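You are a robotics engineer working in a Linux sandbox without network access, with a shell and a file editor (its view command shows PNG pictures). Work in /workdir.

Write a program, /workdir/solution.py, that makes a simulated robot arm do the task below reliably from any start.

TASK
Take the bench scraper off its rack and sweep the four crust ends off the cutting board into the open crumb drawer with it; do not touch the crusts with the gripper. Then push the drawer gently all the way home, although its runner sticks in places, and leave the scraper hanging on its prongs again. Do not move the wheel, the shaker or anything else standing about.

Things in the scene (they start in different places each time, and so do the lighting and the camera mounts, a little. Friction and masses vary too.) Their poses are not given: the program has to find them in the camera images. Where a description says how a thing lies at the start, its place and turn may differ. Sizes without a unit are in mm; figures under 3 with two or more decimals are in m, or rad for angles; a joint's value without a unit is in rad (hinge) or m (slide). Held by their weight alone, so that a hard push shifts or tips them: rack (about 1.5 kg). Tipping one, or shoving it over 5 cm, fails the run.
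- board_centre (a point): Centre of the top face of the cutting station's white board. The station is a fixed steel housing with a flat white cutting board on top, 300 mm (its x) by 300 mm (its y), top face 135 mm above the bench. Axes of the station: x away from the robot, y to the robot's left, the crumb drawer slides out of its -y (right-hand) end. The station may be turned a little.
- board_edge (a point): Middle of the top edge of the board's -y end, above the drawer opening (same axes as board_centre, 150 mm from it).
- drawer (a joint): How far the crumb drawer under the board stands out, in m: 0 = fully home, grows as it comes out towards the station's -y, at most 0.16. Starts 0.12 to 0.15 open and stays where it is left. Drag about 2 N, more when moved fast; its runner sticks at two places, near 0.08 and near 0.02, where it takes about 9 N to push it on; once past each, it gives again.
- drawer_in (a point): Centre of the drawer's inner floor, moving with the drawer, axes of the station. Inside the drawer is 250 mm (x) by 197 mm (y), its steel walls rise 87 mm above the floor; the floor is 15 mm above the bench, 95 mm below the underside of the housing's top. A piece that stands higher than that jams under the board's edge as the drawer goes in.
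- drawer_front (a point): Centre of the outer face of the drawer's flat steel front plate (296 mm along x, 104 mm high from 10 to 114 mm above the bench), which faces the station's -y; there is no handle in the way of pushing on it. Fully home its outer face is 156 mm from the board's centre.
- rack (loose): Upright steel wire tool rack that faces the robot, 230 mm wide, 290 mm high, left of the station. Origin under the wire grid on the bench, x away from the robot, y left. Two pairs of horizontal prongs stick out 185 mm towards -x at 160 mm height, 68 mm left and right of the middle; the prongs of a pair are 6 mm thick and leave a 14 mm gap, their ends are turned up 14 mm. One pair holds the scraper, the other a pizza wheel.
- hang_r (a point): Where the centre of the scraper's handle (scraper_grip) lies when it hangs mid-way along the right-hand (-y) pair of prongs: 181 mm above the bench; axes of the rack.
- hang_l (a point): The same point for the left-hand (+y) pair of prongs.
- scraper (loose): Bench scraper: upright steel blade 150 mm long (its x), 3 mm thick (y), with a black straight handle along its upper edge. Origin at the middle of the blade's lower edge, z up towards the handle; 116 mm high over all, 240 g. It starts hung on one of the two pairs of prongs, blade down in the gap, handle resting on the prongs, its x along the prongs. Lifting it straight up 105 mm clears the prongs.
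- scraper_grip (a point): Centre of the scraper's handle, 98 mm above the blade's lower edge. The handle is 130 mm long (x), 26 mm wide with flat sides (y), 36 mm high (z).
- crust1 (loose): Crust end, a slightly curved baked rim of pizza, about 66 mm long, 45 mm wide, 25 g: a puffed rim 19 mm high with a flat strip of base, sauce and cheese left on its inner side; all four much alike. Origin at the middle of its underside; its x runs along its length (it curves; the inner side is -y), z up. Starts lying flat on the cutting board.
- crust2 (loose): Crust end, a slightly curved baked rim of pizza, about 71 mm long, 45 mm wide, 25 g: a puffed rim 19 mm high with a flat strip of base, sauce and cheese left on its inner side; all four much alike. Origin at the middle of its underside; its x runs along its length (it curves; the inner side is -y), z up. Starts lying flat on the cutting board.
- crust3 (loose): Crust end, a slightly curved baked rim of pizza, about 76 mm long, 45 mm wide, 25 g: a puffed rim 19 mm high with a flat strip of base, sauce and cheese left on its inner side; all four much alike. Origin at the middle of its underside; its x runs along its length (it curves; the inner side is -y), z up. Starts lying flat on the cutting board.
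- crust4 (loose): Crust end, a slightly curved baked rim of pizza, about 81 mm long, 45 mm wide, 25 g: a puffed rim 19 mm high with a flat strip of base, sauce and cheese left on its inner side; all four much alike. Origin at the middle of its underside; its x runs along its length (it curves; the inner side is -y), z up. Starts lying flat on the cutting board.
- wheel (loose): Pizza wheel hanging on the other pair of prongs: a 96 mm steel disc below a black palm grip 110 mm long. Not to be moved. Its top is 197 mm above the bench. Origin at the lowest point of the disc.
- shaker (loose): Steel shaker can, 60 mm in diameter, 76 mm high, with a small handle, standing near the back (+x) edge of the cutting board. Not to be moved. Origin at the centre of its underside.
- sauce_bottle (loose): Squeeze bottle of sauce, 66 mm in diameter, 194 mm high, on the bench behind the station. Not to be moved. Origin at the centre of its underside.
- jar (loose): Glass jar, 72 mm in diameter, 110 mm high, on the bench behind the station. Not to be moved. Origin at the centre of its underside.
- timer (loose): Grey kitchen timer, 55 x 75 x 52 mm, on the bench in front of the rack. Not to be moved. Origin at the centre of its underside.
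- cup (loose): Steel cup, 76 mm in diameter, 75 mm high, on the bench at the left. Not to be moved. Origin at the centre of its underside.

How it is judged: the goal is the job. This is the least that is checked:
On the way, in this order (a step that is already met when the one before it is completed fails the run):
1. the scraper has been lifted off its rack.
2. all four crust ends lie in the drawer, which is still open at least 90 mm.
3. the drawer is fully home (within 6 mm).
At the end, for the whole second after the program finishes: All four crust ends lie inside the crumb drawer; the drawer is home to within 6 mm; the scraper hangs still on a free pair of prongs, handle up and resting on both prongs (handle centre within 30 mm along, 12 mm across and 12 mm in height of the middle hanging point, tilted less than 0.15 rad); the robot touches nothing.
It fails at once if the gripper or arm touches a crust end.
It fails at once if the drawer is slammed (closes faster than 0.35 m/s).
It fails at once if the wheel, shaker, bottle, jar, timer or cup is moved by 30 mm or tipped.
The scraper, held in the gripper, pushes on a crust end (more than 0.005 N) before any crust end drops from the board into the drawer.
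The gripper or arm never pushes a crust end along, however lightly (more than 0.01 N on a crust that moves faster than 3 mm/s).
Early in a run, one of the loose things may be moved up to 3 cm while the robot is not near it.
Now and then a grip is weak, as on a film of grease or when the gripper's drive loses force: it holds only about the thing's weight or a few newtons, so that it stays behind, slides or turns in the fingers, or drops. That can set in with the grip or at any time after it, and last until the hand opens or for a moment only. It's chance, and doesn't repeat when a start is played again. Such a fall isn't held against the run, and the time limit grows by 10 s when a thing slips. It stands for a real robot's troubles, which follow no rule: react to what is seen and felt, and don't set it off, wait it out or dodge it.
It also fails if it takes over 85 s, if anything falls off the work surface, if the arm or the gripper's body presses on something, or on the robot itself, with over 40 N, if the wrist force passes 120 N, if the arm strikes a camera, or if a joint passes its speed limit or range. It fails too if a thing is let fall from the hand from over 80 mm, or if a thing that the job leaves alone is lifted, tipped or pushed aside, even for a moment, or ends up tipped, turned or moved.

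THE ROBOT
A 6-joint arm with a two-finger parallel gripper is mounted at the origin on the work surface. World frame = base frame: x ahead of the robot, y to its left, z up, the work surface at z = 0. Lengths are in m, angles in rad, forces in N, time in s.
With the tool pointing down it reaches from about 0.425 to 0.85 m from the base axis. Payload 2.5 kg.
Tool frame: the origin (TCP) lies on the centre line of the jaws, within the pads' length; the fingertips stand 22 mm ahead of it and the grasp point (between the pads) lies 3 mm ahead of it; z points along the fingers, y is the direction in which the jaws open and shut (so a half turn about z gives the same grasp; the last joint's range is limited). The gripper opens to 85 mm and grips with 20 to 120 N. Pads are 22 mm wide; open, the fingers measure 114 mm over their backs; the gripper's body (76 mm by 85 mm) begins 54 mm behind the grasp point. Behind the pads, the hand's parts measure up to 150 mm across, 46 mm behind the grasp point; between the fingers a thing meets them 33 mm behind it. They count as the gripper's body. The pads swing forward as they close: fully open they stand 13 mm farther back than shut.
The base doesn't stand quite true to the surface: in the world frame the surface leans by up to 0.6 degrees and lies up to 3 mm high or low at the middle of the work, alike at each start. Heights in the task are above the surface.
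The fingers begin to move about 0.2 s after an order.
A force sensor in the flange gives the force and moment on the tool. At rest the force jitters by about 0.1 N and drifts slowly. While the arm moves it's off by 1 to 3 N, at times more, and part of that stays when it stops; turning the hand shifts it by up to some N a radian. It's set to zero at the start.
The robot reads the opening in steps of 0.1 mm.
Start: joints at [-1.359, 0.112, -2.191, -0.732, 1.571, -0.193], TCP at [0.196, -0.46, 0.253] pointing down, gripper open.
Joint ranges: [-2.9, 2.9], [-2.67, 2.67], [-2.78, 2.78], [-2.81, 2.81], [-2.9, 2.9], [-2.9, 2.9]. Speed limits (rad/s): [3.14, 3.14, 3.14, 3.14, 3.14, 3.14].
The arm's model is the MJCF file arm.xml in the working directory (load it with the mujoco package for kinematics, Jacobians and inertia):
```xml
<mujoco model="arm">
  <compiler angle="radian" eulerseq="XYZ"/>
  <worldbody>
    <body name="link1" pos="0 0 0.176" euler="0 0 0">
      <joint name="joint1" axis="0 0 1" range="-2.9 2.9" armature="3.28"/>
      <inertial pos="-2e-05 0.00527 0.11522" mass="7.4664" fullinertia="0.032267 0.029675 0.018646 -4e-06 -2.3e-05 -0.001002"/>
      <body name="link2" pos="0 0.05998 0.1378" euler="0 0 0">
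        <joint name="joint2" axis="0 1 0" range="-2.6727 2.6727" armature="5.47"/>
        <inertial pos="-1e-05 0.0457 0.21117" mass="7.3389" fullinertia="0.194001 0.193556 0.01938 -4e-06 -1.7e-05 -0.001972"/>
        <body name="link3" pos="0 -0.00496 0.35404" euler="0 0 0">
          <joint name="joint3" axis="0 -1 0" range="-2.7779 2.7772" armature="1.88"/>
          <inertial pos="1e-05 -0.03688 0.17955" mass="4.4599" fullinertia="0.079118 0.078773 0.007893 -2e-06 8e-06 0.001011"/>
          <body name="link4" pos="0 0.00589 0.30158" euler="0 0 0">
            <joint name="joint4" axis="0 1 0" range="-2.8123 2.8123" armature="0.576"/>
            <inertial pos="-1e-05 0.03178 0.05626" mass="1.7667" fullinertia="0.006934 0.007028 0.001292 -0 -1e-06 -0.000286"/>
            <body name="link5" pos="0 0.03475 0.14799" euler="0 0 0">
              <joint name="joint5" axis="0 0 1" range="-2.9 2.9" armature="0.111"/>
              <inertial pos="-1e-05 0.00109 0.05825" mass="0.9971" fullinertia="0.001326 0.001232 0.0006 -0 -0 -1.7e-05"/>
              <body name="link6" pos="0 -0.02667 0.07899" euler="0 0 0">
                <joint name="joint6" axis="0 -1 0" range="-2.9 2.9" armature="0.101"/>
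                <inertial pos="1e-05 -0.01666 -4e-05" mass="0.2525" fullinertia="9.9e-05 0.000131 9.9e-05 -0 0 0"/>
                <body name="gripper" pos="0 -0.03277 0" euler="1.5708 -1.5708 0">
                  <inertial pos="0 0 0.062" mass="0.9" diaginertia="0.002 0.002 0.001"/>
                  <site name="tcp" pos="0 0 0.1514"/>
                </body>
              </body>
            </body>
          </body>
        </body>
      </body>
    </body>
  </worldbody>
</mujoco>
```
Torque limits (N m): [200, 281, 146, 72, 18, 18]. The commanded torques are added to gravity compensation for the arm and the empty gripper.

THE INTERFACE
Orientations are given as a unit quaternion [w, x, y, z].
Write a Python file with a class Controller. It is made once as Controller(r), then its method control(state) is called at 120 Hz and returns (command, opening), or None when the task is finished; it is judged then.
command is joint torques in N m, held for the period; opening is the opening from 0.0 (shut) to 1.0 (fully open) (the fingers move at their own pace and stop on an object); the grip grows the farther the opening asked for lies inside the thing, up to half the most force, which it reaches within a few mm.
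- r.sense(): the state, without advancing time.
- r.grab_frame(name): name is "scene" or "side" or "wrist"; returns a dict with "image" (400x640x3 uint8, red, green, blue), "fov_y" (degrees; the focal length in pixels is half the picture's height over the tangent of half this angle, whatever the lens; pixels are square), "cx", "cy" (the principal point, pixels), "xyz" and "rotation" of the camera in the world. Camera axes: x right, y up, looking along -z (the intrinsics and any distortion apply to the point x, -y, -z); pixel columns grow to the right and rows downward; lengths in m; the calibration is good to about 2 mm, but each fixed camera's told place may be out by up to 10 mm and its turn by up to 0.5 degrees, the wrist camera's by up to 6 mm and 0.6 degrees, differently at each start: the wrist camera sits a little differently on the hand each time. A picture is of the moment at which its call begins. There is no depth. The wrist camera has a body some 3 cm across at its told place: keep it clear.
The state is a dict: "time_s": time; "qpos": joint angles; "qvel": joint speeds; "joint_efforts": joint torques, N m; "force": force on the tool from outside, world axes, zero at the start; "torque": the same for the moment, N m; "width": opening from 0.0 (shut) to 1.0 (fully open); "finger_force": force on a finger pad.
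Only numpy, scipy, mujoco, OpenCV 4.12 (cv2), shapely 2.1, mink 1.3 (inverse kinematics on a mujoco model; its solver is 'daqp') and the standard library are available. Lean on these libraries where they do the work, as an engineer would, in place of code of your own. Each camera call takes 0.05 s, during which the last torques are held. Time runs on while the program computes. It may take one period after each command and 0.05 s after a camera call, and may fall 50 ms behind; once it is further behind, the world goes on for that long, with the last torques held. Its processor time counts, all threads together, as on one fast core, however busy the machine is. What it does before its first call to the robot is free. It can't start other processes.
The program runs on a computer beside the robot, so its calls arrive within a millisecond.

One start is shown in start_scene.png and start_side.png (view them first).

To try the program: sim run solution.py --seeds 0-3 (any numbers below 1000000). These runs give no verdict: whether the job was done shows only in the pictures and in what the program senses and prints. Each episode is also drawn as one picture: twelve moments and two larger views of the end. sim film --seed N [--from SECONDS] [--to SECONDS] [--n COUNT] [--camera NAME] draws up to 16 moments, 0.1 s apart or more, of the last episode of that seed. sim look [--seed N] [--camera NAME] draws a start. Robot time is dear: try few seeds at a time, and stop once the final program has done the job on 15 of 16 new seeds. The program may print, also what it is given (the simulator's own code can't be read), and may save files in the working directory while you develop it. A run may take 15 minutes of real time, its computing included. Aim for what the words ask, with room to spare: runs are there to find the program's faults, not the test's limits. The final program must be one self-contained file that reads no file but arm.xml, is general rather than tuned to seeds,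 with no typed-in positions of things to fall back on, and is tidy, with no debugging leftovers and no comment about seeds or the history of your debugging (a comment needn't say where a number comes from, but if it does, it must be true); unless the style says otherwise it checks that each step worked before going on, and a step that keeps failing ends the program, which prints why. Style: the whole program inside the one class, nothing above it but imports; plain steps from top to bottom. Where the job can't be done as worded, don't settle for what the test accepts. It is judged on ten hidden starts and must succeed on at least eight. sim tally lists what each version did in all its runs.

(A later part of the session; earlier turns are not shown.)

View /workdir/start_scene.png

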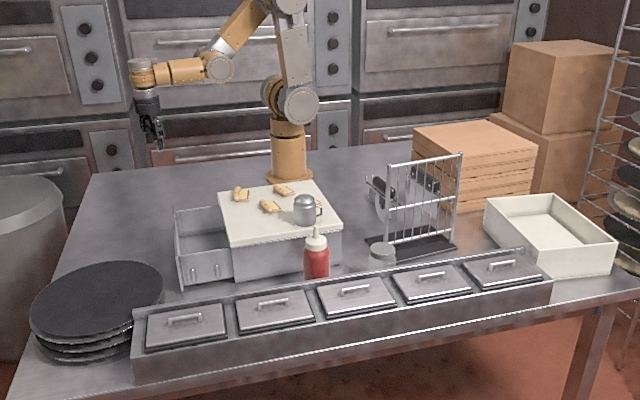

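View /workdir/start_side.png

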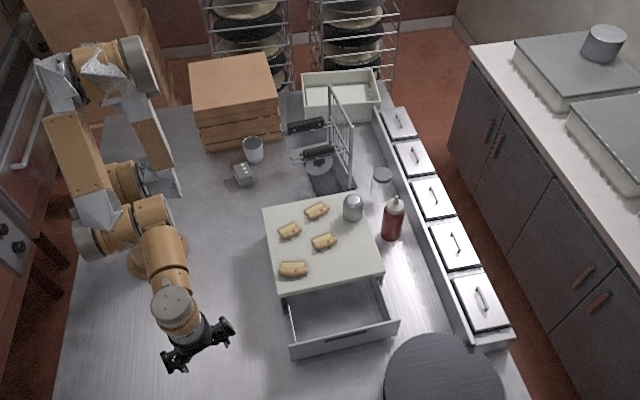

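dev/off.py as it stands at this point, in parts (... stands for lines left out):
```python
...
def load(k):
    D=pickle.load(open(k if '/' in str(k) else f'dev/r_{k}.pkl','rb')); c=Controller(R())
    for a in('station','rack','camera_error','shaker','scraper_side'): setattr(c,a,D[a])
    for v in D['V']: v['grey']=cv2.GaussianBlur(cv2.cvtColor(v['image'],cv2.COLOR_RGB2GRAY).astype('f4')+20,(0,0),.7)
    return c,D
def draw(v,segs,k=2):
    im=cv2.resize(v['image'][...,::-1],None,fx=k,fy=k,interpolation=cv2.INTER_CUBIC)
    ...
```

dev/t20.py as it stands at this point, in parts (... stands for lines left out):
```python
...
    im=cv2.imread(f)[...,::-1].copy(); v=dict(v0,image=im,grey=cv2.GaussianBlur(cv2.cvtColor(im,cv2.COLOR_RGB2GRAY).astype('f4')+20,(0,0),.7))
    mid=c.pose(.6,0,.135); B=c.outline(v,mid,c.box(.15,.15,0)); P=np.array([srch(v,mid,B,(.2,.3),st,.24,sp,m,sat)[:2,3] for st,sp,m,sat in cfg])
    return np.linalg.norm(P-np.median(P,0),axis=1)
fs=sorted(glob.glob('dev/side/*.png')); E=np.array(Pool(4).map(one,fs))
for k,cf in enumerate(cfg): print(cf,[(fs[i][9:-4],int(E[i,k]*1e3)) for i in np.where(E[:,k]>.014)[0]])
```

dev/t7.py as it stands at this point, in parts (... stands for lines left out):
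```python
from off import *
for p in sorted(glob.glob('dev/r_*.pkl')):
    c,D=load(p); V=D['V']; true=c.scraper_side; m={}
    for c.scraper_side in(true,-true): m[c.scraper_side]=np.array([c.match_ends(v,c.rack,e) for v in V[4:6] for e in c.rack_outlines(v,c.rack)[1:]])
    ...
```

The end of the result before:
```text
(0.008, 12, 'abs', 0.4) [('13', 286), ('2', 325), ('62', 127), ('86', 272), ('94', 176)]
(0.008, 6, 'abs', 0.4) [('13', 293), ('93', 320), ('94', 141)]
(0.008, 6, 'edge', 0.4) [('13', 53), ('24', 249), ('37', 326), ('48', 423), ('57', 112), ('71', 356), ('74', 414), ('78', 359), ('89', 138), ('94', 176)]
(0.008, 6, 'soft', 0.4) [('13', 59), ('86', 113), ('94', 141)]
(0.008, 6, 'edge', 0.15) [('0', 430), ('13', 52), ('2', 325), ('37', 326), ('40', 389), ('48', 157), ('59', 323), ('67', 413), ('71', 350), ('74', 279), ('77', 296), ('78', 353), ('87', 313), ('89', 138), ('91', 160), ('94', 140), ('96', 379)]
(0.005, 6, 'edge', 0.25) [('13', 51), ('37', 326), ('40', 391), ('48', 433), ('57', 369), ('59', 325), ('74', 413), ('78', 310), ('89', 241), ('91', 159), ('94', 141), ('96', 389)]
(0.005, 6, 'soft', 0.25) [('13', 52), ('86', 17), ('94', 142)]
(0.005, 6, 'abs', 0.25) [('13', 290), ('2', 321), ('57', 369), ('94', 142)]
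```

```bash
cd /workdir; python - <<'E'
import sys,re; sys.path.insert(0,'dev')
from ed import Ed
e=Ed(); rep=e.rep; between=e.between
between('        """Finds the board and the shaker','        # The edges of the open pads','''        """Finds the board around the crusts, and calibrates the wrist and side cameras on the way."""
        side = yield from self.look("side")
        blobs = self.crust_blobs(side, self.pose(z=self.BOARD_HEIGHT), (0.33, 0.85), (-0.35, 0.35))  # within reach
        crusts = [blob.mean(0) for blob in blobs if len(blob) * self.GRID ** 2 < 2.5 * self.CRUST_AREA]
        if not crusts:
            raise self.Failure("no crusts are seen within reach")
        middle = self.pose(*np.median(crusts, axis=0), self.BOARD_HEIGHT)

        view = yield from self.look("wrist")
        self.camera_mount = np.linalg.solve(view["tool"], view["pose"])[:3, 3]
        views = []
        for x, y, yaw in ((-0.02, -0.09, -1.2), (0.03, 0.11, 0)):
            yield from self.move(self.camera_over(middle @ self.pose(x, y, 0.43, yaw)))
            views.append((yield from self.look("wrist")))
        board = self.outline(side, middle, self.box(self.BOARD_HALF, self.BOARD_HALF, 0))
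        rough, _ = self.search([side, *views], middle, board, 0, (0.1, 0.1), 0.005, 0.24)

''')
rep('''        if quality < 0.5:
            raise self.Failure("the cutting''','''        if quality < 0.7:
            raise self.Failure("the cutting''')
rep('''        if quality < 0.4:
            raise self.Failure("the side''','''        if quality < 0.5:
            raise self.Failure("the side''')
rep("self.search(view, ","self.search([view], ")
between("    def search(self","    def find_edges",'''    def search(self, views, centre, edges, dark, spread, step, turn, spacing=12):
        """Tries an outline on a grid of shifts and turns about centre; returns the best pose and its score.

        dark is 1 for a body that is darker than its background, 0 if it may be either.
        """
        shifts = np.stack(np.meshgrid(*[np.arange(-s, s + step / 2, step) for s in spread], 0), -1).reshape(-1, 3)
        yaws = np.linspace(-turn, turn, 1 + 2 * round(turn / 0.04))
        scores = np.zeros((len(yaws), len(shifts)))
        for view in views:
            smooth = cv2.GaussianBlur(np.log(view["matt" if dark else "grey"]), (0, 0), 1.2)
            gradient = np.dstack([cv2.Sobel(smooth, -1, 1, 0), cv2.Sobel(smooth, -1, 0, 1)])[:view["rows"]]
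            for yaw, score in zip(yaws, scores):
                turned = edges @ self.pose(yaw=yaw)[:3, :3].T
                index, ends, normals = self.sample(self.project(view, centre, turned), spacing)
                points = shifts[:, None] + (turned[index] * ends).sum(1)
                pixels = self.project(view, centre, points).astype(np.float32)
                across = np.einsum("ijk,jk->ij", cv2.remap(gradient, pixels, None, cv2.INTER_LINEAR), normals)
                score += np.tanh(across / 0.8 if dark else abs(across) / 0.4).mean(1) / len(views)
        i, j = np.unravel_index(scores.argmax(), scores.shape)
        return centre @ self.pose(*shifts[j], yaw=yaws[i]), scores[i, j]

''')
rep('''        profile = cv2.remap(view["grey"], across, None,''','''        picture = view["matt" if dark else "grey"]
        profile = cv2.remap(picture, across, None,''')
rep('''(view["grey"].shape[1] - 2,''','''(picture.shape[1] - 2,''')
between('''        grey = cv2.cvtColor''','''    def project''','''        return dict(frame, name=name, tool=tool, pose=pose, **self.greys(frame["image"]),
                    focal=len(frame["image"]) / 2 / np.tan(np.radians(frame["fov_y"]) / 2),
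                    rows=238 if name == "wrist" else len(frame["image"]))  # the rows that the fingers leave free

    @staticmethod
    def greys(image):
        """The picture in grey, and also matt: without the thin glints that would pass for edges of dark things."""
        grey = cv2.GaussianBlur(cv2.cvtColor(image, cv2.COLOR_RGB2GRAY).astype(np.float32) + 20, (0, 0), 0.7)
        return {"grey": grey, "matt": cv2.morphologyEx(grey, cv2.MORPH_OPEN, np.ones((7, 7)))}

''')
rep('''    def crust_blobs(self, view, xs, ys, height):
        """Maps the picture onto a level of the station's frame; returns the points of each yellow-brown patch."""
        grid = np.stack(np.meshgrid(np.arange(*xs, 0.002), np.arange(*ys, 0.002), height), -1)[:, :, 0]
        pixels = self.project(view, self.station, grid).astype(np.float32)
        colour = cv2.remap(view["image"], pixels, None, cv2.INTER_LINEAR) + 20.0
''','''    def flatten(self, view, plane, xs, ys):
        """Maps the picture onto a rectangle in the xy plane of a pose; returns its grid points and their colours."""
        grid = np.stack(np.meshgrid(np.arange(*xs, self.GRID), np.arange(*ys, self.GRID), 0), -1)[:, :, 0]
        pixels = self.project(view, plane, grid).astype(np.float32)
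        return grid[..., :2], cv2.remap(view["image"], pixels, None, cv2.INTER_LINEAR) + 20.0

    def crust_blobs(self, view, plane, xs, ys):
        """Returns the grid points of each yellow-brown patch in such a rectangle."""
        grid, colour = self.flatten(view, plane, xs, ys)
''')
rep("grid[labels == i, :2]","grid[labels == i]")
rep("* 0.002 ** 2","* self.GRID ** 2")
rep("    LIFT = 0.15","    GRID = 0.002  # resolution of flattened pictures\n    LIFT = 0.15")
rep("self.crust_blobs(view, (-0.18, 0.16), (-self.BOARD_HALF, 0.19), 0.004)","self.crust_blobs(view, self.station @ self.pose(z=0.004), (-0.18, 0.16), (-self.BOARD_HALF, 0.19))")
rep("        blobs = self.crust_blobs(view, (-0.22, 0.22), (-0.38, -self.BOARD_HALF), -0.033)  # level with its rim","        rim = self.station @ self.pose(z=-0.033)\n        blobs = self.crust_blobs(view, rim, (-0.22, 0.22), (-0.38, -self.BOARD_HALF))")
# shaker: keep clear of both estimates
rep('''and notes it if the shaker has been moved."""
        view = yield from self.look("side")
        shaker, score = self.find_shaker(view, self.shaker, (0.034, 0.034))
        if score > 0.6 and np.linalg.norm(shaker - self.shaker) > 0.009:
            self.say("the shaker has been moved")
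            self.shaker = shaker
''','''and notes where the shaker stands now."""
        view = yield from self.look("side")
        shaker, score = self.find_shaker(view, self.shaker[0], (0.034, 0.034))
        if score > 0.6:
            self.shaker[1] = shaker
''')
rep("        self.shaker, score = self.find_shaker(","        shaker, score = self.find_shaker(")
rep('''        self.say(f"station at {self.station[:3, 3].round(3)}, shaker on it at {self.shaker.round(3)}")''','''        self.shaker = [shaker, shaker]  # as first seen and as last seen; the blade keeps clear of both
        self.say(f"station at {self.station[:3, 3].round(3)}, shaker on it at {shaker.round(3)}")''')
rep("shapely.Point(self.shaker)","shapely.MultiPoint(self.shaker)")
between("    def find_hanging_scraper","    def take_scraper",'''    def find_hanging_scraper(self):
        """Looks straight down on the scraper's prongs for the exact place of its handle."""
        yield from self.move(self.camera_over(self.hang_pose() @ self.pose(-0.01, z=0.35)))
        view = yield from self.look("wrist")
        self.rack, _ = self.fit_rack(view, self.rack, self.scraper_side, (0.04, 0.04), 0.08)
        self.scraper = self.fit_handle(view)
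        if self.handle_shade(view) > 0.75:
            raise self.Failure("the scraper is not on its prongs")

''')
rep('''    def match_ends(''','''    def fit_handle(self, view):
        """Returns the pose of the scraper on its prongs."""
        edges = self.outline(view, self.hang_pose(), self.handle() + (0, 0, self.HANDLE_HEIGHT))
        rough, _ = self.match_ends(view, self.hang_pose(), edges)
        rough, _ = self.search([view], rough, edges, 1, (0.001, 0.008), 0.0005, 0, spacing=3)
        x, _ = self.fit(lambda x: [(view, self.project(view, rough @ self.pose(*x[:2], yaw=x[2]), edges), 1)],
                        [0.002, 0.002, 0.005], 2)
        return rough @ self.pose(*x[:2], yaw=x[2])

    def handle_shade(self, view):
        """The brightness of the handle's near end as a share of that of the bench on both sides of it."""
        top = self.scraper @ self.pose(z=self.HANDLE_HEIGHT + 0.016)
        left, middle, right = (np.median(self.flatten(view, top, (-0.058, -0.04), (y - 0.008, y + 0.009))[1])
                               for y in (0.026, 0, -0.026))
        return middle / np.mean([left, right])

    def match_ends(''')
rep('''            if quality > 0.45 and np.linalg.norm((rack - self.rack)[:2, 3]) > 0.004:
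''','''            _, unmoved = self.fit_rack(view, self.rack, self.scraper_side, (0.001, 0.001), 0, with_scraper=False)
            if quality > unmoved + 0.2 and np.linalg.norm((rack - self.rack)[:2, 3]) > 0.006:
''')
e.save()
w=Ed('dev/wrap.py'); w.rep("k!='grey'","k not in('grey','matt')"); w.save()
o=Ed('dev/off.py'); o.between("    for v in D['V']: v['grey']","    return c,D","    for v in D['V']: v.update(c.greys(v['image']))\n"); o.save()
E
cat > dev/t21.py <<'E'
from off import *
# crust seed on start pictures
c,D=load(73268); v0=D['V'][0]; c.camera_error['side']=np.zeros(6); N=[];M=[]
for f in sorted(glob.glob('dev/side/*.png')):
    v=dict(v0,image=cv2.imread(f)[...,::-1].copy()); b=c.crust_blobs(v,c.pose(z=.135),(.33,.85),(-.35,.35)); a=[round(len(x)*4e-3,1) for x in b]
    if len(a)!=4 or min(a)<2.5: print(f,a,[x.mean(0).round(2) for x in b])
    M.append(np.median([x.mean(0) for x in b if len(x)*4e-6<2.5*.0037],0))
print(np.min(M,0),np.max(M,0))
ims=[]
for p in sorted(glob.glob('dev/r_*.pkl'),key=os.path.getmtime):
    c,D=load(p); V=[v for v in D['V'] if v['name']=='wrist']; side=D['V'][0]; ce=c.camera_error; c.camera_error={'side':np.zeros(6),'wrist':np.zeros(6)}
    mid=c.pose(*np.median([x.mean(0) for x in c.crust_blobs(side,c.pose(z=.135),(.33,.85),(-.35,.35))],0),.135); B=c.outline(side,mid,c.box(.15,.15,0))
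    t=time.process_time(); r,sc=c.search([side,*V[1:3]],mid,B,0,(.1,.1),.005,.24); t=time.process_time()-t; s=f'{p[6:-4]:6} board {((r-c.station)[:2,3]*1e3).round()} {sc:.2f} {t:.2f}s'
    c.camera_error=ce; true=c.scraper_side; left=c.station@c.pose(.04,.37,-.135)
    r,q0=c.fit_rack(V[3],left@c.pose(.0925),1,(.1,.12),.3); r,q=c.fit_rack(V[4],r,1,(.04,.04),.08)
    m={k:sum(c.match_ends(V[4],r,e)[1] for e in c.rack_outlines(V[4],r,k)[1:]) for k in(1,-1)}
    c.rack,q2=c.fit_rack(V[5],r,true,(.04,.04),.08); c.scraper=c.fit_handle(V[5]); off=np.linalg.solve(c.hang_pose(),c.scraper)
    sh=c.handle_shade(V[5]); keep=c.scraper
    s+=f' q {q:.2f} {q2:.2f} margin {m[true]-m[-true]:.2f} off {(off[:2,3]*1e3).round(1)} {off[1,0]*1e3:.0f} shade {sh:.2f}'
    ims.append(draw(V[5],[c.project(V[5],c.scraper,c.outline(V[5],c.scraper,c.handle()+(0,0,.098)))]+[c.project(V[5],c.rack,e) for e in c.rack_outlines(V[5],c.rack,true)[:2]],3)[30:730,(780 if true>0 else 340):(1560 if true>0 else 1120)])
    H=[v for v in V if abs(v['tool'][2,3]-.337)<.012 and v['t']>20 and v['tool'][1,3]>.1]
    if H:
        v=H[0]; out=[]
        for d in ((0,0),(0,.02),(0,-.02),(.015,.015),(0,.01)):
            old=c.rack@c.pose(*d); rk,q=c.fit_rack(v,old,true,(.04,.04),0,False); _,u=c.fit_rack(v,old,true,(.001,.001),0,False); out.append(f'{q-u:.2f}/{np.linalg.solve(c.rack,rk)[1,3]*1e3:.0f}')
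        s+=' moved '+' '.join(out)
    print(s)
sheet([cv2.resize(i,None,fx=.62,fy=.62,interpolation=cv2.INTER_AREA) for i in ims],4)
E
python dev/t21.py
```

View /workdir/dev/o.png

```text
dev/side/0.png [3.4, 4.0, 4.2, 3.8, 9.0] [array([ 0.44, -0.18]), array([ 0.53, -0.12]), array([ 0.45, -0.05]), array([ 0.55, -0.01]), array([0.37, 0.3 ])]
dev/side/1.png [3.8, 4.7, 4.2, 4.4, 11.8] [array([ 0.45, -0.21]), array([ 0.54, -0.14]), array([ 0.44, -0.09]), array([ 0.54, -0.02]), array([0.37, 0.29])]
dev/side/10.png [3.7, 4.0, 3.1, 3.8, 8.2] [array([ 0.47, -0.19]), array([ 0.57, -0.14]), array([ 0.46, -0.07]), array([ 0.57, -0.02]), array([0.4 , 0.31])]
dev/side/1002.png [4.4, 4.3, 3.9, 3.7, 11.9] [array([ 0.45, -0.16]), array([ 0.54, -0.1 ]), array([ 0.45, -0.04]), array([0.53, 0.03]), array([0.4, 0.3])]
dev/side/11.png [3.5, 4.1, 3.3, 3.8, 14.8] [array([ 0.44, -0.21]), array([ 0.53, -0.16]), array([ 0.45, -0.11]), array([ 0.53, -0.05]), array([0.41, 0.29])]
dev/side/12.png [3.6, 4.2, 4.0, 3.5, 11.8] [array([ 0.43, -0.21]), array([ 0.53, -0.14]), array([ 0.43, -0.09]), array([ 0.51, -0.03]), array([0.36, 0.25])]
dev/side/13.png [3.4, 3.4, 3.5, 4.0, 8.0] [array([ 0.45, -0.2 ]), array([ 0.56, -0.14]), array([ 0.47, -0.1 ]), array([ 0.54, -0.04]), array([0.37, 0.3 ])]
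dev/side/14.png [4.6, 4.2, 3.8, 4.5, 10.8] [array([ 0.48, -0.16]), array([ 0.58, -0.1 ]), array([ 0.46, -0.07]), array([0.54, 0.02]), array([0.4 , 0.28])]
dev/side/15.png [3.7, 3.3, 3.6, 4.1, 11.5] [array([ 0.42, -0.17]), array([ 0.53, -0.13]), array([ 0.43, -0.07]), array([ 0.53, -0.02]), array([0.36, 0.26])]
dev/side/16.png [3.4, 3.8, 4.1, 4.5, 19.8] [array([ 0.44, -0.19]), array([ 0.54, -0.13]), array([ 0.45, -0.07]), array([ 0.55, -0.03]), array([0.39, 0.26])]
dev/side/17.png [5.2, 4.9, 4.9, 4.6, 4.4] [array([ 0.45, -0.2 ]), array([ 0.54, -0.13]), array([ 0.45, -0.07]), array([ 0.55, -0.02]), array([0.37, 0.32])]
dev/side/18.png [4.3, 4.5, 4.9, 4.0, 7.3] [array([ 0.44, -0.19]), array([ 0.54, -0.13]), array([ 0.43, -0.08]), array([ 0.54, -0.03]), array([0.4 , 0.28])]
dev/side/19.png [3.4, 4.2, 3.7, 4.0, 17.3] [array([ 0.45, -0.14]), array([ 0.54, -0.1 ]), array([ 0.46, -0.04]), array([0.57, 0.01]), array([0.4 , 0.28])]
dev/side/2.png [4.3, 4.1, 3.5, 3.7, 2.0] [array([ 0.42, -0.2 ]), array([ 0.51, -0.14]), array([ 0.43, -0.09]), array([ 0.5 , -0.04]), array([0.35, 0.33])]
dev/side/20.png [3.5, 3.3, 4.1, 3.8, 21.3] [array([ 0.46, -0.18]), array([ 0.56, -0.12]), array([ 0.47, -0.07]), array([ 0.54, -0.02]), array([0.38, 0.25])]
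dev/side/21.png [3.8, 4.1, 3.3, 3.6, 14.5] [array([ 0.45, -0.18]), array([ 0.56, -0.14]), array([ 0.47, -0.07]), array([ 0.56, -0.02]), array([0.37, 0.25])]
dev/side/22.png [4.1, 3.5, 4.4, 3.9, 1.3, 12.7] [array([ 0.44, -0.21]), array([ 0.53, -0.16]), array([ 0.44, -0.09]), array([ 0.53, -0.04]), array([0.35, 0.16]), array([0.38, 0.29])]
dev/side/23.png [4.5, 4.2, 3.8, 4.5, 13.5] [array([ 0.47, -0.15]), array([ 0.57, -0.1 ]), array([ 0.46, -0.04]), array([0.58, 0.02]), array([0.38, 0.28])]
dev/side/24.png [3.7, 3.8, 3.6, 4.3, 3.5] [array([ 0.44, -0.13]), array([ 0.53, -0.06]), array([ 0.44, -0.  ]), array([0.53, 0.06]), array([0.41, 0.33])]
dev/side/25.png [3.6, 3.9, 4.3, 3.5, 14.7] [array([ 0.42, -0.17]), array([ 0.5, -0.1]), array([ 0.42, -0.05]), array([ 0.51, -0.  ]), array([0.38, 0.26])]
dev/side/26.png [4.0, 4.3, 3.6, 3.9, 6.4] [array([ 0.45, -0.23]), array([ 0.54, -0.15]), array([ 0.42, -0.11]), array([ 0.51, -0.05]), array([0.37, 0.3 ])]
dev/side/27.png [4.5, 4.1, 4.2, 4.9, 16.2] [array([ 0.45, -0.19]), array([ 0.56, -0.15]), array([ 0.46, -0.09]), array([ 0.54, -0.03]), array([0.4 , 0.27])]
dev/side/28.png [3.6, 3.9, 4.2, 4.6, 23.4] [array([ 0.45, -0.17]), array([ 0.54, -0.13]), array([ 0.46, -0.06]), array([ 0.57, -0.  ]), array([0.38, 0.24])]
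dev/side/29.png [3.2, 3.7, 3.5, 3.9, 9.7] [array([ 0.4 , -0.23]), array([ 0.5 , -0.17]), array([ 0.42, -0.1 ]), array([ 0.5 , -0.06]), array([0.39, 0.31])]
dev/side/3.png [4.2, 4.1, 3.8, 4.6, 6.5] [array([ 0.45, -0.19]), array([ 0.56, -0.13]), array([ 0.45, -0.08]), array([ 0.54, -0.02]), array([0.36, 0.3 ])]
dev/side/30.png [3.4, 4.3, 3.7, 4.0, 19.0] [array([ 0.44, -0.21]), array([ 0.53, -0.16]), array([ 0.42, -0.09]), array([ 0.52, -0.05]), array([0.39, 0.25])]
dev/side/31.png [3.3, 3.5, 3.8, 4.1, 9.4] [array([ 0.43, -0.16]), array([ 0.53, -0.09]), array([ 0.44, -0.03]), array([0.53, 0.03]), array([0.39, 0.31])]
dev/side/32.png [3.3, 3.5, 2.5, 2.9, 10.9] [array([ 0.42, -0.22]), array([ 0.54, -0.18]), array([ 0.45, -0.11]), array([ 0.53, -0.05]), array([0.4 , 0.31])]
dev/side/33.png [3.8, 3.7, 3.4, 3.3, 9.2] [array([ 0.43, -0.16]), array([ 0.53, -0.1 ]), array([ 0.45, -0.06]), array([0.56, 0.01]), array([0.41, 0.31])]
dev/side/34.png [4.4, 4.2, 3.9, 3.7, 25.4] [array([ 0.47, -0.15]), array([ 0.57, -0.09]), array([ 0.49, -0.04]), array([0.57, 0.03]), array([0.4 , 0.26])]
dev/side/35.png [4.3, 4.5, 4.1, 4.9, 8.9] [array([ 0.43, -0.22]), array([ 0.51, -0.16]), array([ 0.41, -0.1 ]), array([ 0.5 , -0.04]), array([0.39, 0.31])]
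dev/side/36.png [3.7, 3.5, 4.3, 4.2, 17.5] [array([ 0.45, -0.22]), array([ 0.55, -0.17]), array([ 0.45, -0.1 ]), array([ 0.54, -0.05]), array([0.39, 0.28])]
dev/side/37.png [3.6, 3.7, 3.7, 3.4, 9.9] [array([ 0.47, -0.16]), array([ 0.56, -0.09]), array([ 0.45, -0.04]), array([0.55, 0.02]), array([0.4 , 0.32])]
dev/side/38.png [3.9, 4.6, 3.9, 4.6, 18.2] [array([ 0.47, -0.19]), array([ 0.56, -0.12]), array([ 0.47, -0.07]), array([ 0.55, -0.  ]), array([0.4 , 0.27])]
dev/side/39.png [3.9, 3.5, 3.3, 3.8, 23.1] [array([ 0.44, -0.22]), array([ 0.51, -0.18]), array([ 0.43, -0.11]), array([ 0.51, -0.06]), array([0.37, 0.23])]
dev/side/4.png [3.4, 4.1, 3.3, 3.9, 18.1] [array([ 0.49, -0.18]), array([ 0.59, -0.12]), array([ 0.49, -0.05]), array([ 0.58, -0.01]), array([0.4 , 0.27])]
dev/side/40.png [4.2, 3.8, 3.4, 4.1, 9.5] [array([ 0.44, -0.15]), array([ 0.53, -0.11]), array([ 0.44, -0.05]), array([ 0.54, -0.  ]), array([0.39, 0.31])]
dev/side/41.png [3.7, 4.2, 3.3, 3.9, 11.2] [array([ 0.42, -0.16]), array([ 0.52, -0.1 ]), array([ 0.41, -0.05]), array([0.5 , 0.02]), array([0.38, 0.28])]
dev/side/42.png [3.2, 3.5, 3.7, 4.0, 13.7] [array([ 0.44, -0.18]), array([ 0.54, -0.12]), array([ 0.43, -0.08]), array([ 0.53, -0.01]), array([0.37, 0.26])]
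dev/side/43.png [3.9, 3.7, 4.2, 4.6, 13.6] [array([ 0.47, -0.19]), array([ 0.56, -0.13]), array([ 0.44, -0.09]), array([ 0.54, -0.03]), array([0.39, 0.3 ])]
dev/side/44.png [4.1, 3.4, 3.4, 4.1, 4.9] [array([ 0.48, -0.16]), array([ 0.57, -0.1 ]), array([ 0.45, -0.03]), array([0.56, 0.02]), array([0.36, 0.31])]
dev/side/45.png [4.7, 4.2, 4.5, 5.2, 8.7] [array([ 0.47, -0.14]), array([ 0.54, -0.08]), array([ 0.45, -0.03]), array([0.53, 0.04]), array([0.37, 0.3 ])]
dev/side/46.png [3.8, 4.1, 3.6, 3.5, 21.9] [array([ 0.45, -0.15]), array([ 0.56, -0.1 ]), array([ 0.45, -0.03]), array([0.55, 0.03]), array([0.4 , 0.26])]
dev/side/47.png [3.7, 4.2, 4.0, 3.4, 3.2, 7.8] [array([ 0.42, -0.14]), array([ 0.5, -0.1]), array([ 0.43, -0.03]), array([0.52, 0.02]), array([0.37, 0.19]), array([0.37, 0.3 ])]
dev/side/48.png [3.4, 4.2, 3.9, 3.5, 10.2] [array([ 0.5 , -0.18]), array([ 0.59, -0.13]), array([ 0.49, -0.07]), array([ 0.58, -0.01]), array([0.38, 0.3 ])]
dev/side/49.png [3.8, 3.2, 4.0, 3.5, 11.5] [array([ 0.46, -0.17]), array([ 0.56, -0.13]), array([ 0.46, -0.05]), array([ 0.55, -0.01]), array([0.39, 0.3 ])]
dev/side/5.png [4.3, 3.6, 3.7, 4.2, 8.0] [array([ 0.45, -0.16]), array([ 0.53, -0.1 ]), array([ 0.45, -0.06]), array([0.53, 0.01]), array([0.37, 0.3 ])]
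dev/side/50.png [4.3, 3.9, 3.6, 4.3, 17.6] [array([ 0.47, -0.12]), array([ 0.54, -0.04]), array([0.44, 0.  ]), array([0.53, 0.08]), array([0.39, 0.27])]
dev/side/51.png [4.2, 3.5, 4.0, 3.9, 15.3] [array([ 0.47, -0.14]), array([ 0.57, -0.1 ]), array([ 0.48, -0.04]), array([0.58, 0.02]), array([0.41, 0.3 ])]
dev/side/52.png [3.7, 4.0, 4.3, 4.6, 19.8] [array([ 0.46, -0.14]), array([ 0.57, -0.1 ]), array([ 0.46, -0.02]), array([0.57, 0.03]), array([0.38, 0.25])]
dev/side/53.png [4.0, 4.3, 3.6, 4.0, 7.6] [array([ 0.46, -0.2 ]), array([ 0.53, -0.13]), array([ 0.44, -0.08]), array([ 0.52, -0.02]), array([0.38, 0.3 ])]
dev/side/54.png [4.6, 4.9, 4.5, 4.1, 15.9] [array([ 0.45, -0.15]), array([ 0.54, -0.1 ]), array([ 0.44, -0.02]), array([0.52, 0.01]), array([0.37, 0.25])]
dev/side/55.png [3.5, 4.2, 3.9, 3.4, 7.1] [array([ 0.45, -0.14]), array([ 0.55, -0.11]), array([ 0.45, -0.04]), array([0.55, 0.01]), array([0.38, 0.3 ])]
dev/side/56.png [3.6, 3.5, 4.1, 4.1, 12.6] [array([ 0.43, -0.22]), array([ 0.53, -0.15]), array([ 0.43, -0.1 ]), array([ 0.52, -0.03]), array([0.38, 0.29])]
dev/side/57.png [3.6, 3.4, 4.0, 4.3, 12.6] [array([ 0.45, -0.15]), array([ 0.56, -0.09]), array([ 0.46, -0.04]), array([0.56, 0.01]), array([0.39, 0.29])]
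dev/side/59.png [3.6, 4.0, 4.2, 4.7, 1.9, 10.1] [array([ 0.45, -0.07]), array([ 0.54, -0.01]), array([0.45, 0.03]), array([0.57, 0.1 ]), array([0.38, 0.2 ]), array([0.39, 0.31])]
dev/side/6.png [4.4, 3.7, 3.9, 4.3, 12.7] [array([ 0.46, -0.16]), array([ 0.55, -0.12]), array([ 0.47, -0.06]), array([ 0.56, -0.  ]), array([0.39, 0.28])]
dev/side/60.png [4.0, 4.5, 3.9, 3.7, 15.5] [array([ 0.45, -0.19]), array([ 0.54, -0.13]), array([ 0.45, -0.06]), array([ 0.53, -0.01]), array([0.37, 0.26])]
dev/side/61.png [4.1, 4.0, 4.7, 4.5, 15.7] [array([ 0.47, -0.18]), array([ 0.56, -0.09]), array([ 0.46, -0.05]), array([0.53, 0.01]), array([0.39, 0.28])]
dev/side/62.png [5.0, 4.7, 4.5, 5.5, 11.7] [array([ 0.46, -0.14]), array([ 0.55, -0.08]), array([ 0.46, -0.02]), array([0.56, 0.04]), array([0.36, 0.26])]
dev/side/63.png [4.2, 4.1, 4.9, 4.9, 4.3] [array([ 0.46, -0.17]), array([ 0.57, -0.13]), array([ 0.45, -0.05]), array([0.56, 0.01]), array([0.39, 0.33])]
dev/side/64.png [3.8, 4.5, 4.2, 3.7, 10.6] [array([ 0.47, -0.14]), array([ 0.57, -0.08]), array([ 0.46, -0.03]), array([0.57, 0.03]), array([0.39, 0.31])]
dev/side/65.png [3.8, 4.4, 3.7, 4.4, 13.4] [array([ 0.46, -0.16]), array([ 0.56, -0.12]), array([ 0.46, -0.04]), array([ 0.56, -0.01]), array([0.42, 0.25])]
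dev/side/66.png [5.1, 4.4, 5.0, 4.7, 13.3] [array([ 0.45, -0.19]), array([ 0.55, -0.13]), array([ 0.47, -0.07]), array([ 0.55, -0.01]), array([0.41, 0.29])]
dev/side/67.png [4.0, 3.9, 4.4, 3.7, 11.2] [array([ 0.45, -0.18]), array([ 0.54, -0.12]), array([ 0.46, -0.05]), array([ 0.55, -0.01]), array([0.39, 0.3 ])]
dev/side/68.png [3.4, 4.0, 4.4, 3.9, 9.4, 2.0] [array([ 0.48, -0.14]), array([ 0.56, -0.08]), array([ 0.46, -0.04]), array([0.55, 0.04]), array([0.35, 0.24]), array([0.44, 0.31])]
dev/side/69.png [3.4, 4.3, 4.1, 3.9, 11.9] [array([ 0.45, -0.14]), array([ 0.53, -0.08]), array([ 0.43, -0.04]), array([0.53, 0.03]), array([0.39, 0.27])]
dev/side/7.png [4.3, 3.5, 3.8, 4.0, 2.0, 10.0] [array([ 0.49, -0.15]), array([ 0.57, -0.1 ]), array([ 0.48, -0.04]), array([0.58, 0.02]), array([0.37, 0.18]), array([0.39, 0.31])]
dev/side/70.png [3.7, 3.3, 3.5, 4.1, 17.5] [array([ 0.47, -0.16]), array([ 0.56, -0.09]), array([ 0.48, -0.05]), array([0.56, 0.02]), array([0.39, 0.28])]
dev/side/71.png [3.4, 2.9, 3.5, 3.3, 9.2] [array([ 0.46, -0.12]), array([ 0.54, -0.06]), array([ 0.45, -0.01]), array([0.54, 0.05]), array([0.4 , 0.31])]
dev/side/72.png [4.5, 4.2, 4.9, 4.0, 10.1] [array([ 0.42, -0.21]), array([ 0.51, -0.16]), array([ 0.43, -0.1 ]), array([ 0.52, -0.06]), array([0.38, 0.3 ])]
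dev/side/73.png [3.8, 4.1, 3.6, 4.5, 12.0] [array([ 0.43, -0.16]), array([ 0.51, -0.1 ]), array([ 0.42, -0.06]), array([0.49, 0.01]), array([0.36, 0.25])]
dev/side/74.png [3.7, 4.1, 4.0, 3.4, 11.6] [array([ 0.47, -0.18]), array([ 0.54, -0.12]), array([ 0.45, -0.07]), array([ 0.54, -0.01]), array([0.39, 0.3 ])]
dev/side/75.png [4.2, 3.7, 3.6, 4.1, 14.6] [array([ 0.45, -0.19]), array([ 0.54, -0.14]), array([ 0.43, -0.07]), array([ 0.52, -0.01]), array([0.38, 0.27])]
dev/side/76.png [4.1, 4.0, 3.7, 4.8, 10.4] [array([ 0.48, -0.13]), array([ 0.58, -0.08]), array([ 0.47, -0.02]), array([0.57, 0.03]), array([0.36, 0.27])]
dev/side/77.png [3.9, 4.3, 3.5, 3.9, 5.3] [array([ 0.44, -0.19]), array([ 0.54, -0.15]), array([ 0.46, -0.1 ]), array([ 0.54, -0.04]), array([0.38, 0.32])]
dev/side/78.png [3.9, 4.4, 4.1, 3.4, 8.8] [array([ 0.43, -0.2 ]), array([ 0.52, -0.13]), array([ 0.42, -0.08]), array([ 0.52, -0.01]), array([0.38, 0.3 ])]
dev/side/79.png [3.7, 4.4, 4.0, 3.6, 17.3] [array([ 0.44, -0.22]), array([ 0.52, -0.17]), array([ 0.44, -0.09]), array([ 0.55, -0.05]), array([0.39, 0.26])]
dev/side/8.png [4.9, 4.7, 4.5, 4.3, 12.9] [array([ 0.46, -0.19]), array([ 0.54, -0.14]), array([ 0.45, -0.09]), array([ 0.54, -0.02]), array([0.39, 0.29])]
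dev/side/80.png [3.6, 3.9, 4.0, 3.4, 18.8] [array([ 0.46, -0.21]), array([ 0.55, -0.16]), array([ 0.45, -0.1 ]), array([ 0.54, -0.04]), array([0.4 , 0.26])]
dev/side/81.png [4.8, 4.6, 4.4, 4.2, 16.7] [array([ 0.44, -0.18]), array([ 0.54, -0.12]), array([ 0.43, -0.05]), array([0.53, 0.  ]), array([0.39, 0.26])]
dev/side/82.png [3.9, 3.3, 3.5, 3.8, 10.2] [array([ 0.45, -0.23]), array([ 0.54, -0.16]), array([ 0.43, -0.11]), array([ 0.53, -0.05]), array([0.36, 0.27])]
dev/side/83.png [3.9, 4.5, 3.6, 4.3, 9.5] [array([ 0.44, -0.2 ]), array([ 0.51, -0.14]), array([ 0.42, -0.09]), array([ 0.51, -0.03]), array([0.39, 0.3 ])]
dev/side/84.png [4.0, 3.6, 3.8, 4.6, 13.8] [array([ 0.43, -0.12]), array([ 0.53, -0.05]), array([ 0.41, -0.  ]), array([0.5 , 0.08]), array([0.37, 0.26])]
dev/side/85.png [3.9, 3.8, 4.2, 3.6, 21.3] [array([ 0.44, -0.21]), array([ 0.54, -0.15]), array([ 0.46, -0.09]), array([ 0.55, -0.03]), array([0.39, 0.26])]
dev/side/86.png [4.1, 4.5, 4.7, 5.1, 11.4] [array([ 0.45, -0.21]), array([ 0.54, -0.16]), array([ 0.44, -0.09]), array([ 0.54, -0.04]), array([0.39, 0.29])]
dev/side/87.png [3.9, 4.7, 4.3, 5.1, 3.8] [array([ 0.47, -0.17]), array([ 0.56, -0.09]), array([ 0.47, -0.03]), array([0.55, 0.02]), array([0.35, 0.3 ])]
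dev/side/88.png [3.6, 3.5, 3.2, 4.0, 12.4] [array([ 0.41, -0.2 ]), array([ 0.51, -0.17]), array([ 0.41, -0.11]), array([ 0.49, -0.04]), array([0.39, 0.28])]
dev/side/89.png [3.6, 3.5, 2.9, 2.9, 7.9] [array([ 0.44, -0.11]), array([ 0.53, -0.05]), array([ 0.45, -0.  ]), array([0.54, 0.05]), array([0.37, 0.31])]
dev/side/9.png [3.5, 3.6, 3.0, 4.1, 5.8] [array([ 0.46, -0.17]), array([ 0.55, -0.1 ]), array([ 0.45, -0.05]), array([0.52, 0.  ]), array([0.4 , 0.32])]
dev/side/90.png [4.6, 4.2, 3.9, 4.5, 9.1] [array([ 0.44, -0.18]), array([ 0.54, -0.12]), array([ 0.45, -0.08]), array([ 0.53, -0.  ]), array([0.4 , 0.29])]
dev/side/91.png [3.6, 3.9, 3.3, 4.3, 6.7] [array([ 0.43, -0.1 ]), array([ 0.53, -0.04]), array([0.44, 0.01]), array([0.53, 0.05]), array([0.37, 0.31])]
dev/side/92.png [4.3, 4.1, 4.8, 3.9, 3.8] [array([ 0.46, -0.17]), array([ 0.58, -0.11]), array([ 0.47, -0.04]), array([0.58, 0.02]), array([0.37, 0.33])]
dev/side/93.png [3.6, 3.3, 3.1, 3.8, 14.4] [array([ 0.44, -0.21]), array([ 0.55, -0.17]), array([ 0.45, -0.11]), array([ 0.53, -0.05]), array([0.39, 0.29])]
dev/side/94.png [4.5, 4.9, 4.3, 4.1, 11.4] [array([ 0.43, -0.18]), array([ 0.53, -0.11]), array([ 0.45, -0.05]), array([ 0.54, -0.  ]), array([0.39, 0.31])]
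dev/side/95.png [4.0, 4.2, 4.6, 3.8, 10.0] [array([ 0.43, -0.17]), array([ 0.52, -0.13]), array([ 0.44, -0.07]), array([ 0.53, -0.01]), array([0.37, 0.28])]
dev/side/96.png [3.7, 4.2, 3.2, 3.8, 11.6] [array([ 0.43, -0.16]), array([ 0.53, -0.12]), array([ 0.44, -0.03]), array([0.54, 0.  ]), array([0.39, 0.3 ])]
dev/side/97.png [3.5, 3.3, 4.0, 3.9, 9.4] [array([ 0.47, -0.19]), array([ 0.56, -0.13]), array([ 0.46, -0.07]), array([ 0.54, -0.01]), array([0.38, 0.31])]
dev/side/98.png [3.7, 3.4, 4.3, 4.1, 17.6] [array([ 0.45, -0.12]), array([ 0.54, -0.06]), array([ 0.45, -0.01]), array([0.55, 0.04]), array([0.37, 0.25])]
dev/side/99.png [4.3, 3.9, 4.2, 3.7, 5.9] [array([ 0.46, -0.13]), array([ 0.56, -0.07]), array([ 0.46, -0.02]), array([0.54, 0.04]), array([0.36, 0.31])]
[ 0.4225 -0.145 ] [0.5379 0.0331]
29672  board [-4. -1.] 0.52 0.22s q 0.49 0.37 margin 0.54 off [ 0.5 -0.7] -3 shade 0.47
98821  board [ 1. -1.] 0.59 0.23s q 0.35 0.40 margin 0.54 off [8.1 0. ] -1 shade 0.51
472    board [-2.  3.] 0.49 0.21s q 0.40 0.37 margin 0.62 off [1.1 0. ] -1 shade 0.50 moved 0.01/-2 0.05/-2 0.09/-2 0.28/-2 -0.00/-2
96323  board [0. 8.] 0.45 0.21s q 0.45 0.52 margin 0.46 off [ 0.1 -0.2] 0 shade 0.53
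94880  board [3. 0.] 0.58 0.22s q 0.42 0.42 margin 0.46 off [-1.2  0. ] -1 shade 0.55 moved -0.01/-2 0.01/-2 0.09/-2 0.13/-2 0.02/-2
68723  board [-7.  5.] 0.45 0.22s q 0.52 0.46 margin 0.46 off [4.8 0.2] -1 shade 0.47 moved -0.00/0 0.24/0 0.29/0 0.40/0 -0.00/0
4850   board [-4.  4.] 0.59 0.22s q 0.48 0.44 margin 0.41 off [ 2.  -0.4] -3 shade 0.47 moved -0.00/0 0.23/0 0.11/0 0.29/0 0.18/0
84554  board [1. 1.] 0.53 0.22s q 0.37 0.36 margin 0.49 off [-2.4  0. ] 2 shade 0.45 moved 0.00/-4 0.05/-4 0.18/-4 0.17/-4 0.10/-4
22836  board [1. 1.] 0.52 0.21s q 0.44 0.40 margin 0.52 off [-5.4  0.2] -2 shade 0.56 moved -0.01/0 0.12/0 0.19/0 0.35/0 0.00/0
49897  board [-3. -1.] 0.46 0.21s q 0.46 0.43 margin 0.45 off [ 1.6 -0.5] 2 shade 0.47 moved -0.00/-2 0.06/-2 0.06/-2 0.33/-2 0.13/-2
32731  board [-2.  4.] 0.44 0.22s q 0.54 0.57 margin 0.57 off [-3.5 -0. ] -2 shade 0.40 moved -0.02/1 0.26/1 0.29/1 0.37/1 0.00/1
4095   board [2. 1.] 0.52 0.22s q 0.52 0.43 margin 0.59 off [-0.6  0.7] 4 shade 0.49 moved 0.00/-0 0.09/-0 0.06/-0 0.22/-0 -0.00/-0
73268  board [-30.  -3.] 0.43 0.22s q 0.43 0.49 margin -0.07 off [10.8  0.1] 2 shade 0.46
59181  board [-1. -1.] 0.45 0.21s q 0.52 0.42 margin 0.58 off [0.  0.1] -1 shade 0.42 moved 0.00/1 -0.07/1 0.07/1 0.11/1 0.01/2
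31700  board [7. 1.] 0.53 0.20s q 0.49 0.49 margin 0.68 off [0.5 0.1] -1 shade 0.60 moved -0.00/-0 0.14/-0 0.14/-0 0.28/-0 0.01/-0
87768  board [ 4. -2.] 0.50 0.23s q 0.44 0.42 margin 0.36 off [-1.8 -0. ] 2 shade 0.53 moved 0.00/-0 0.16/-0 0.02/-0 0.26/-19 0.16/-19
```

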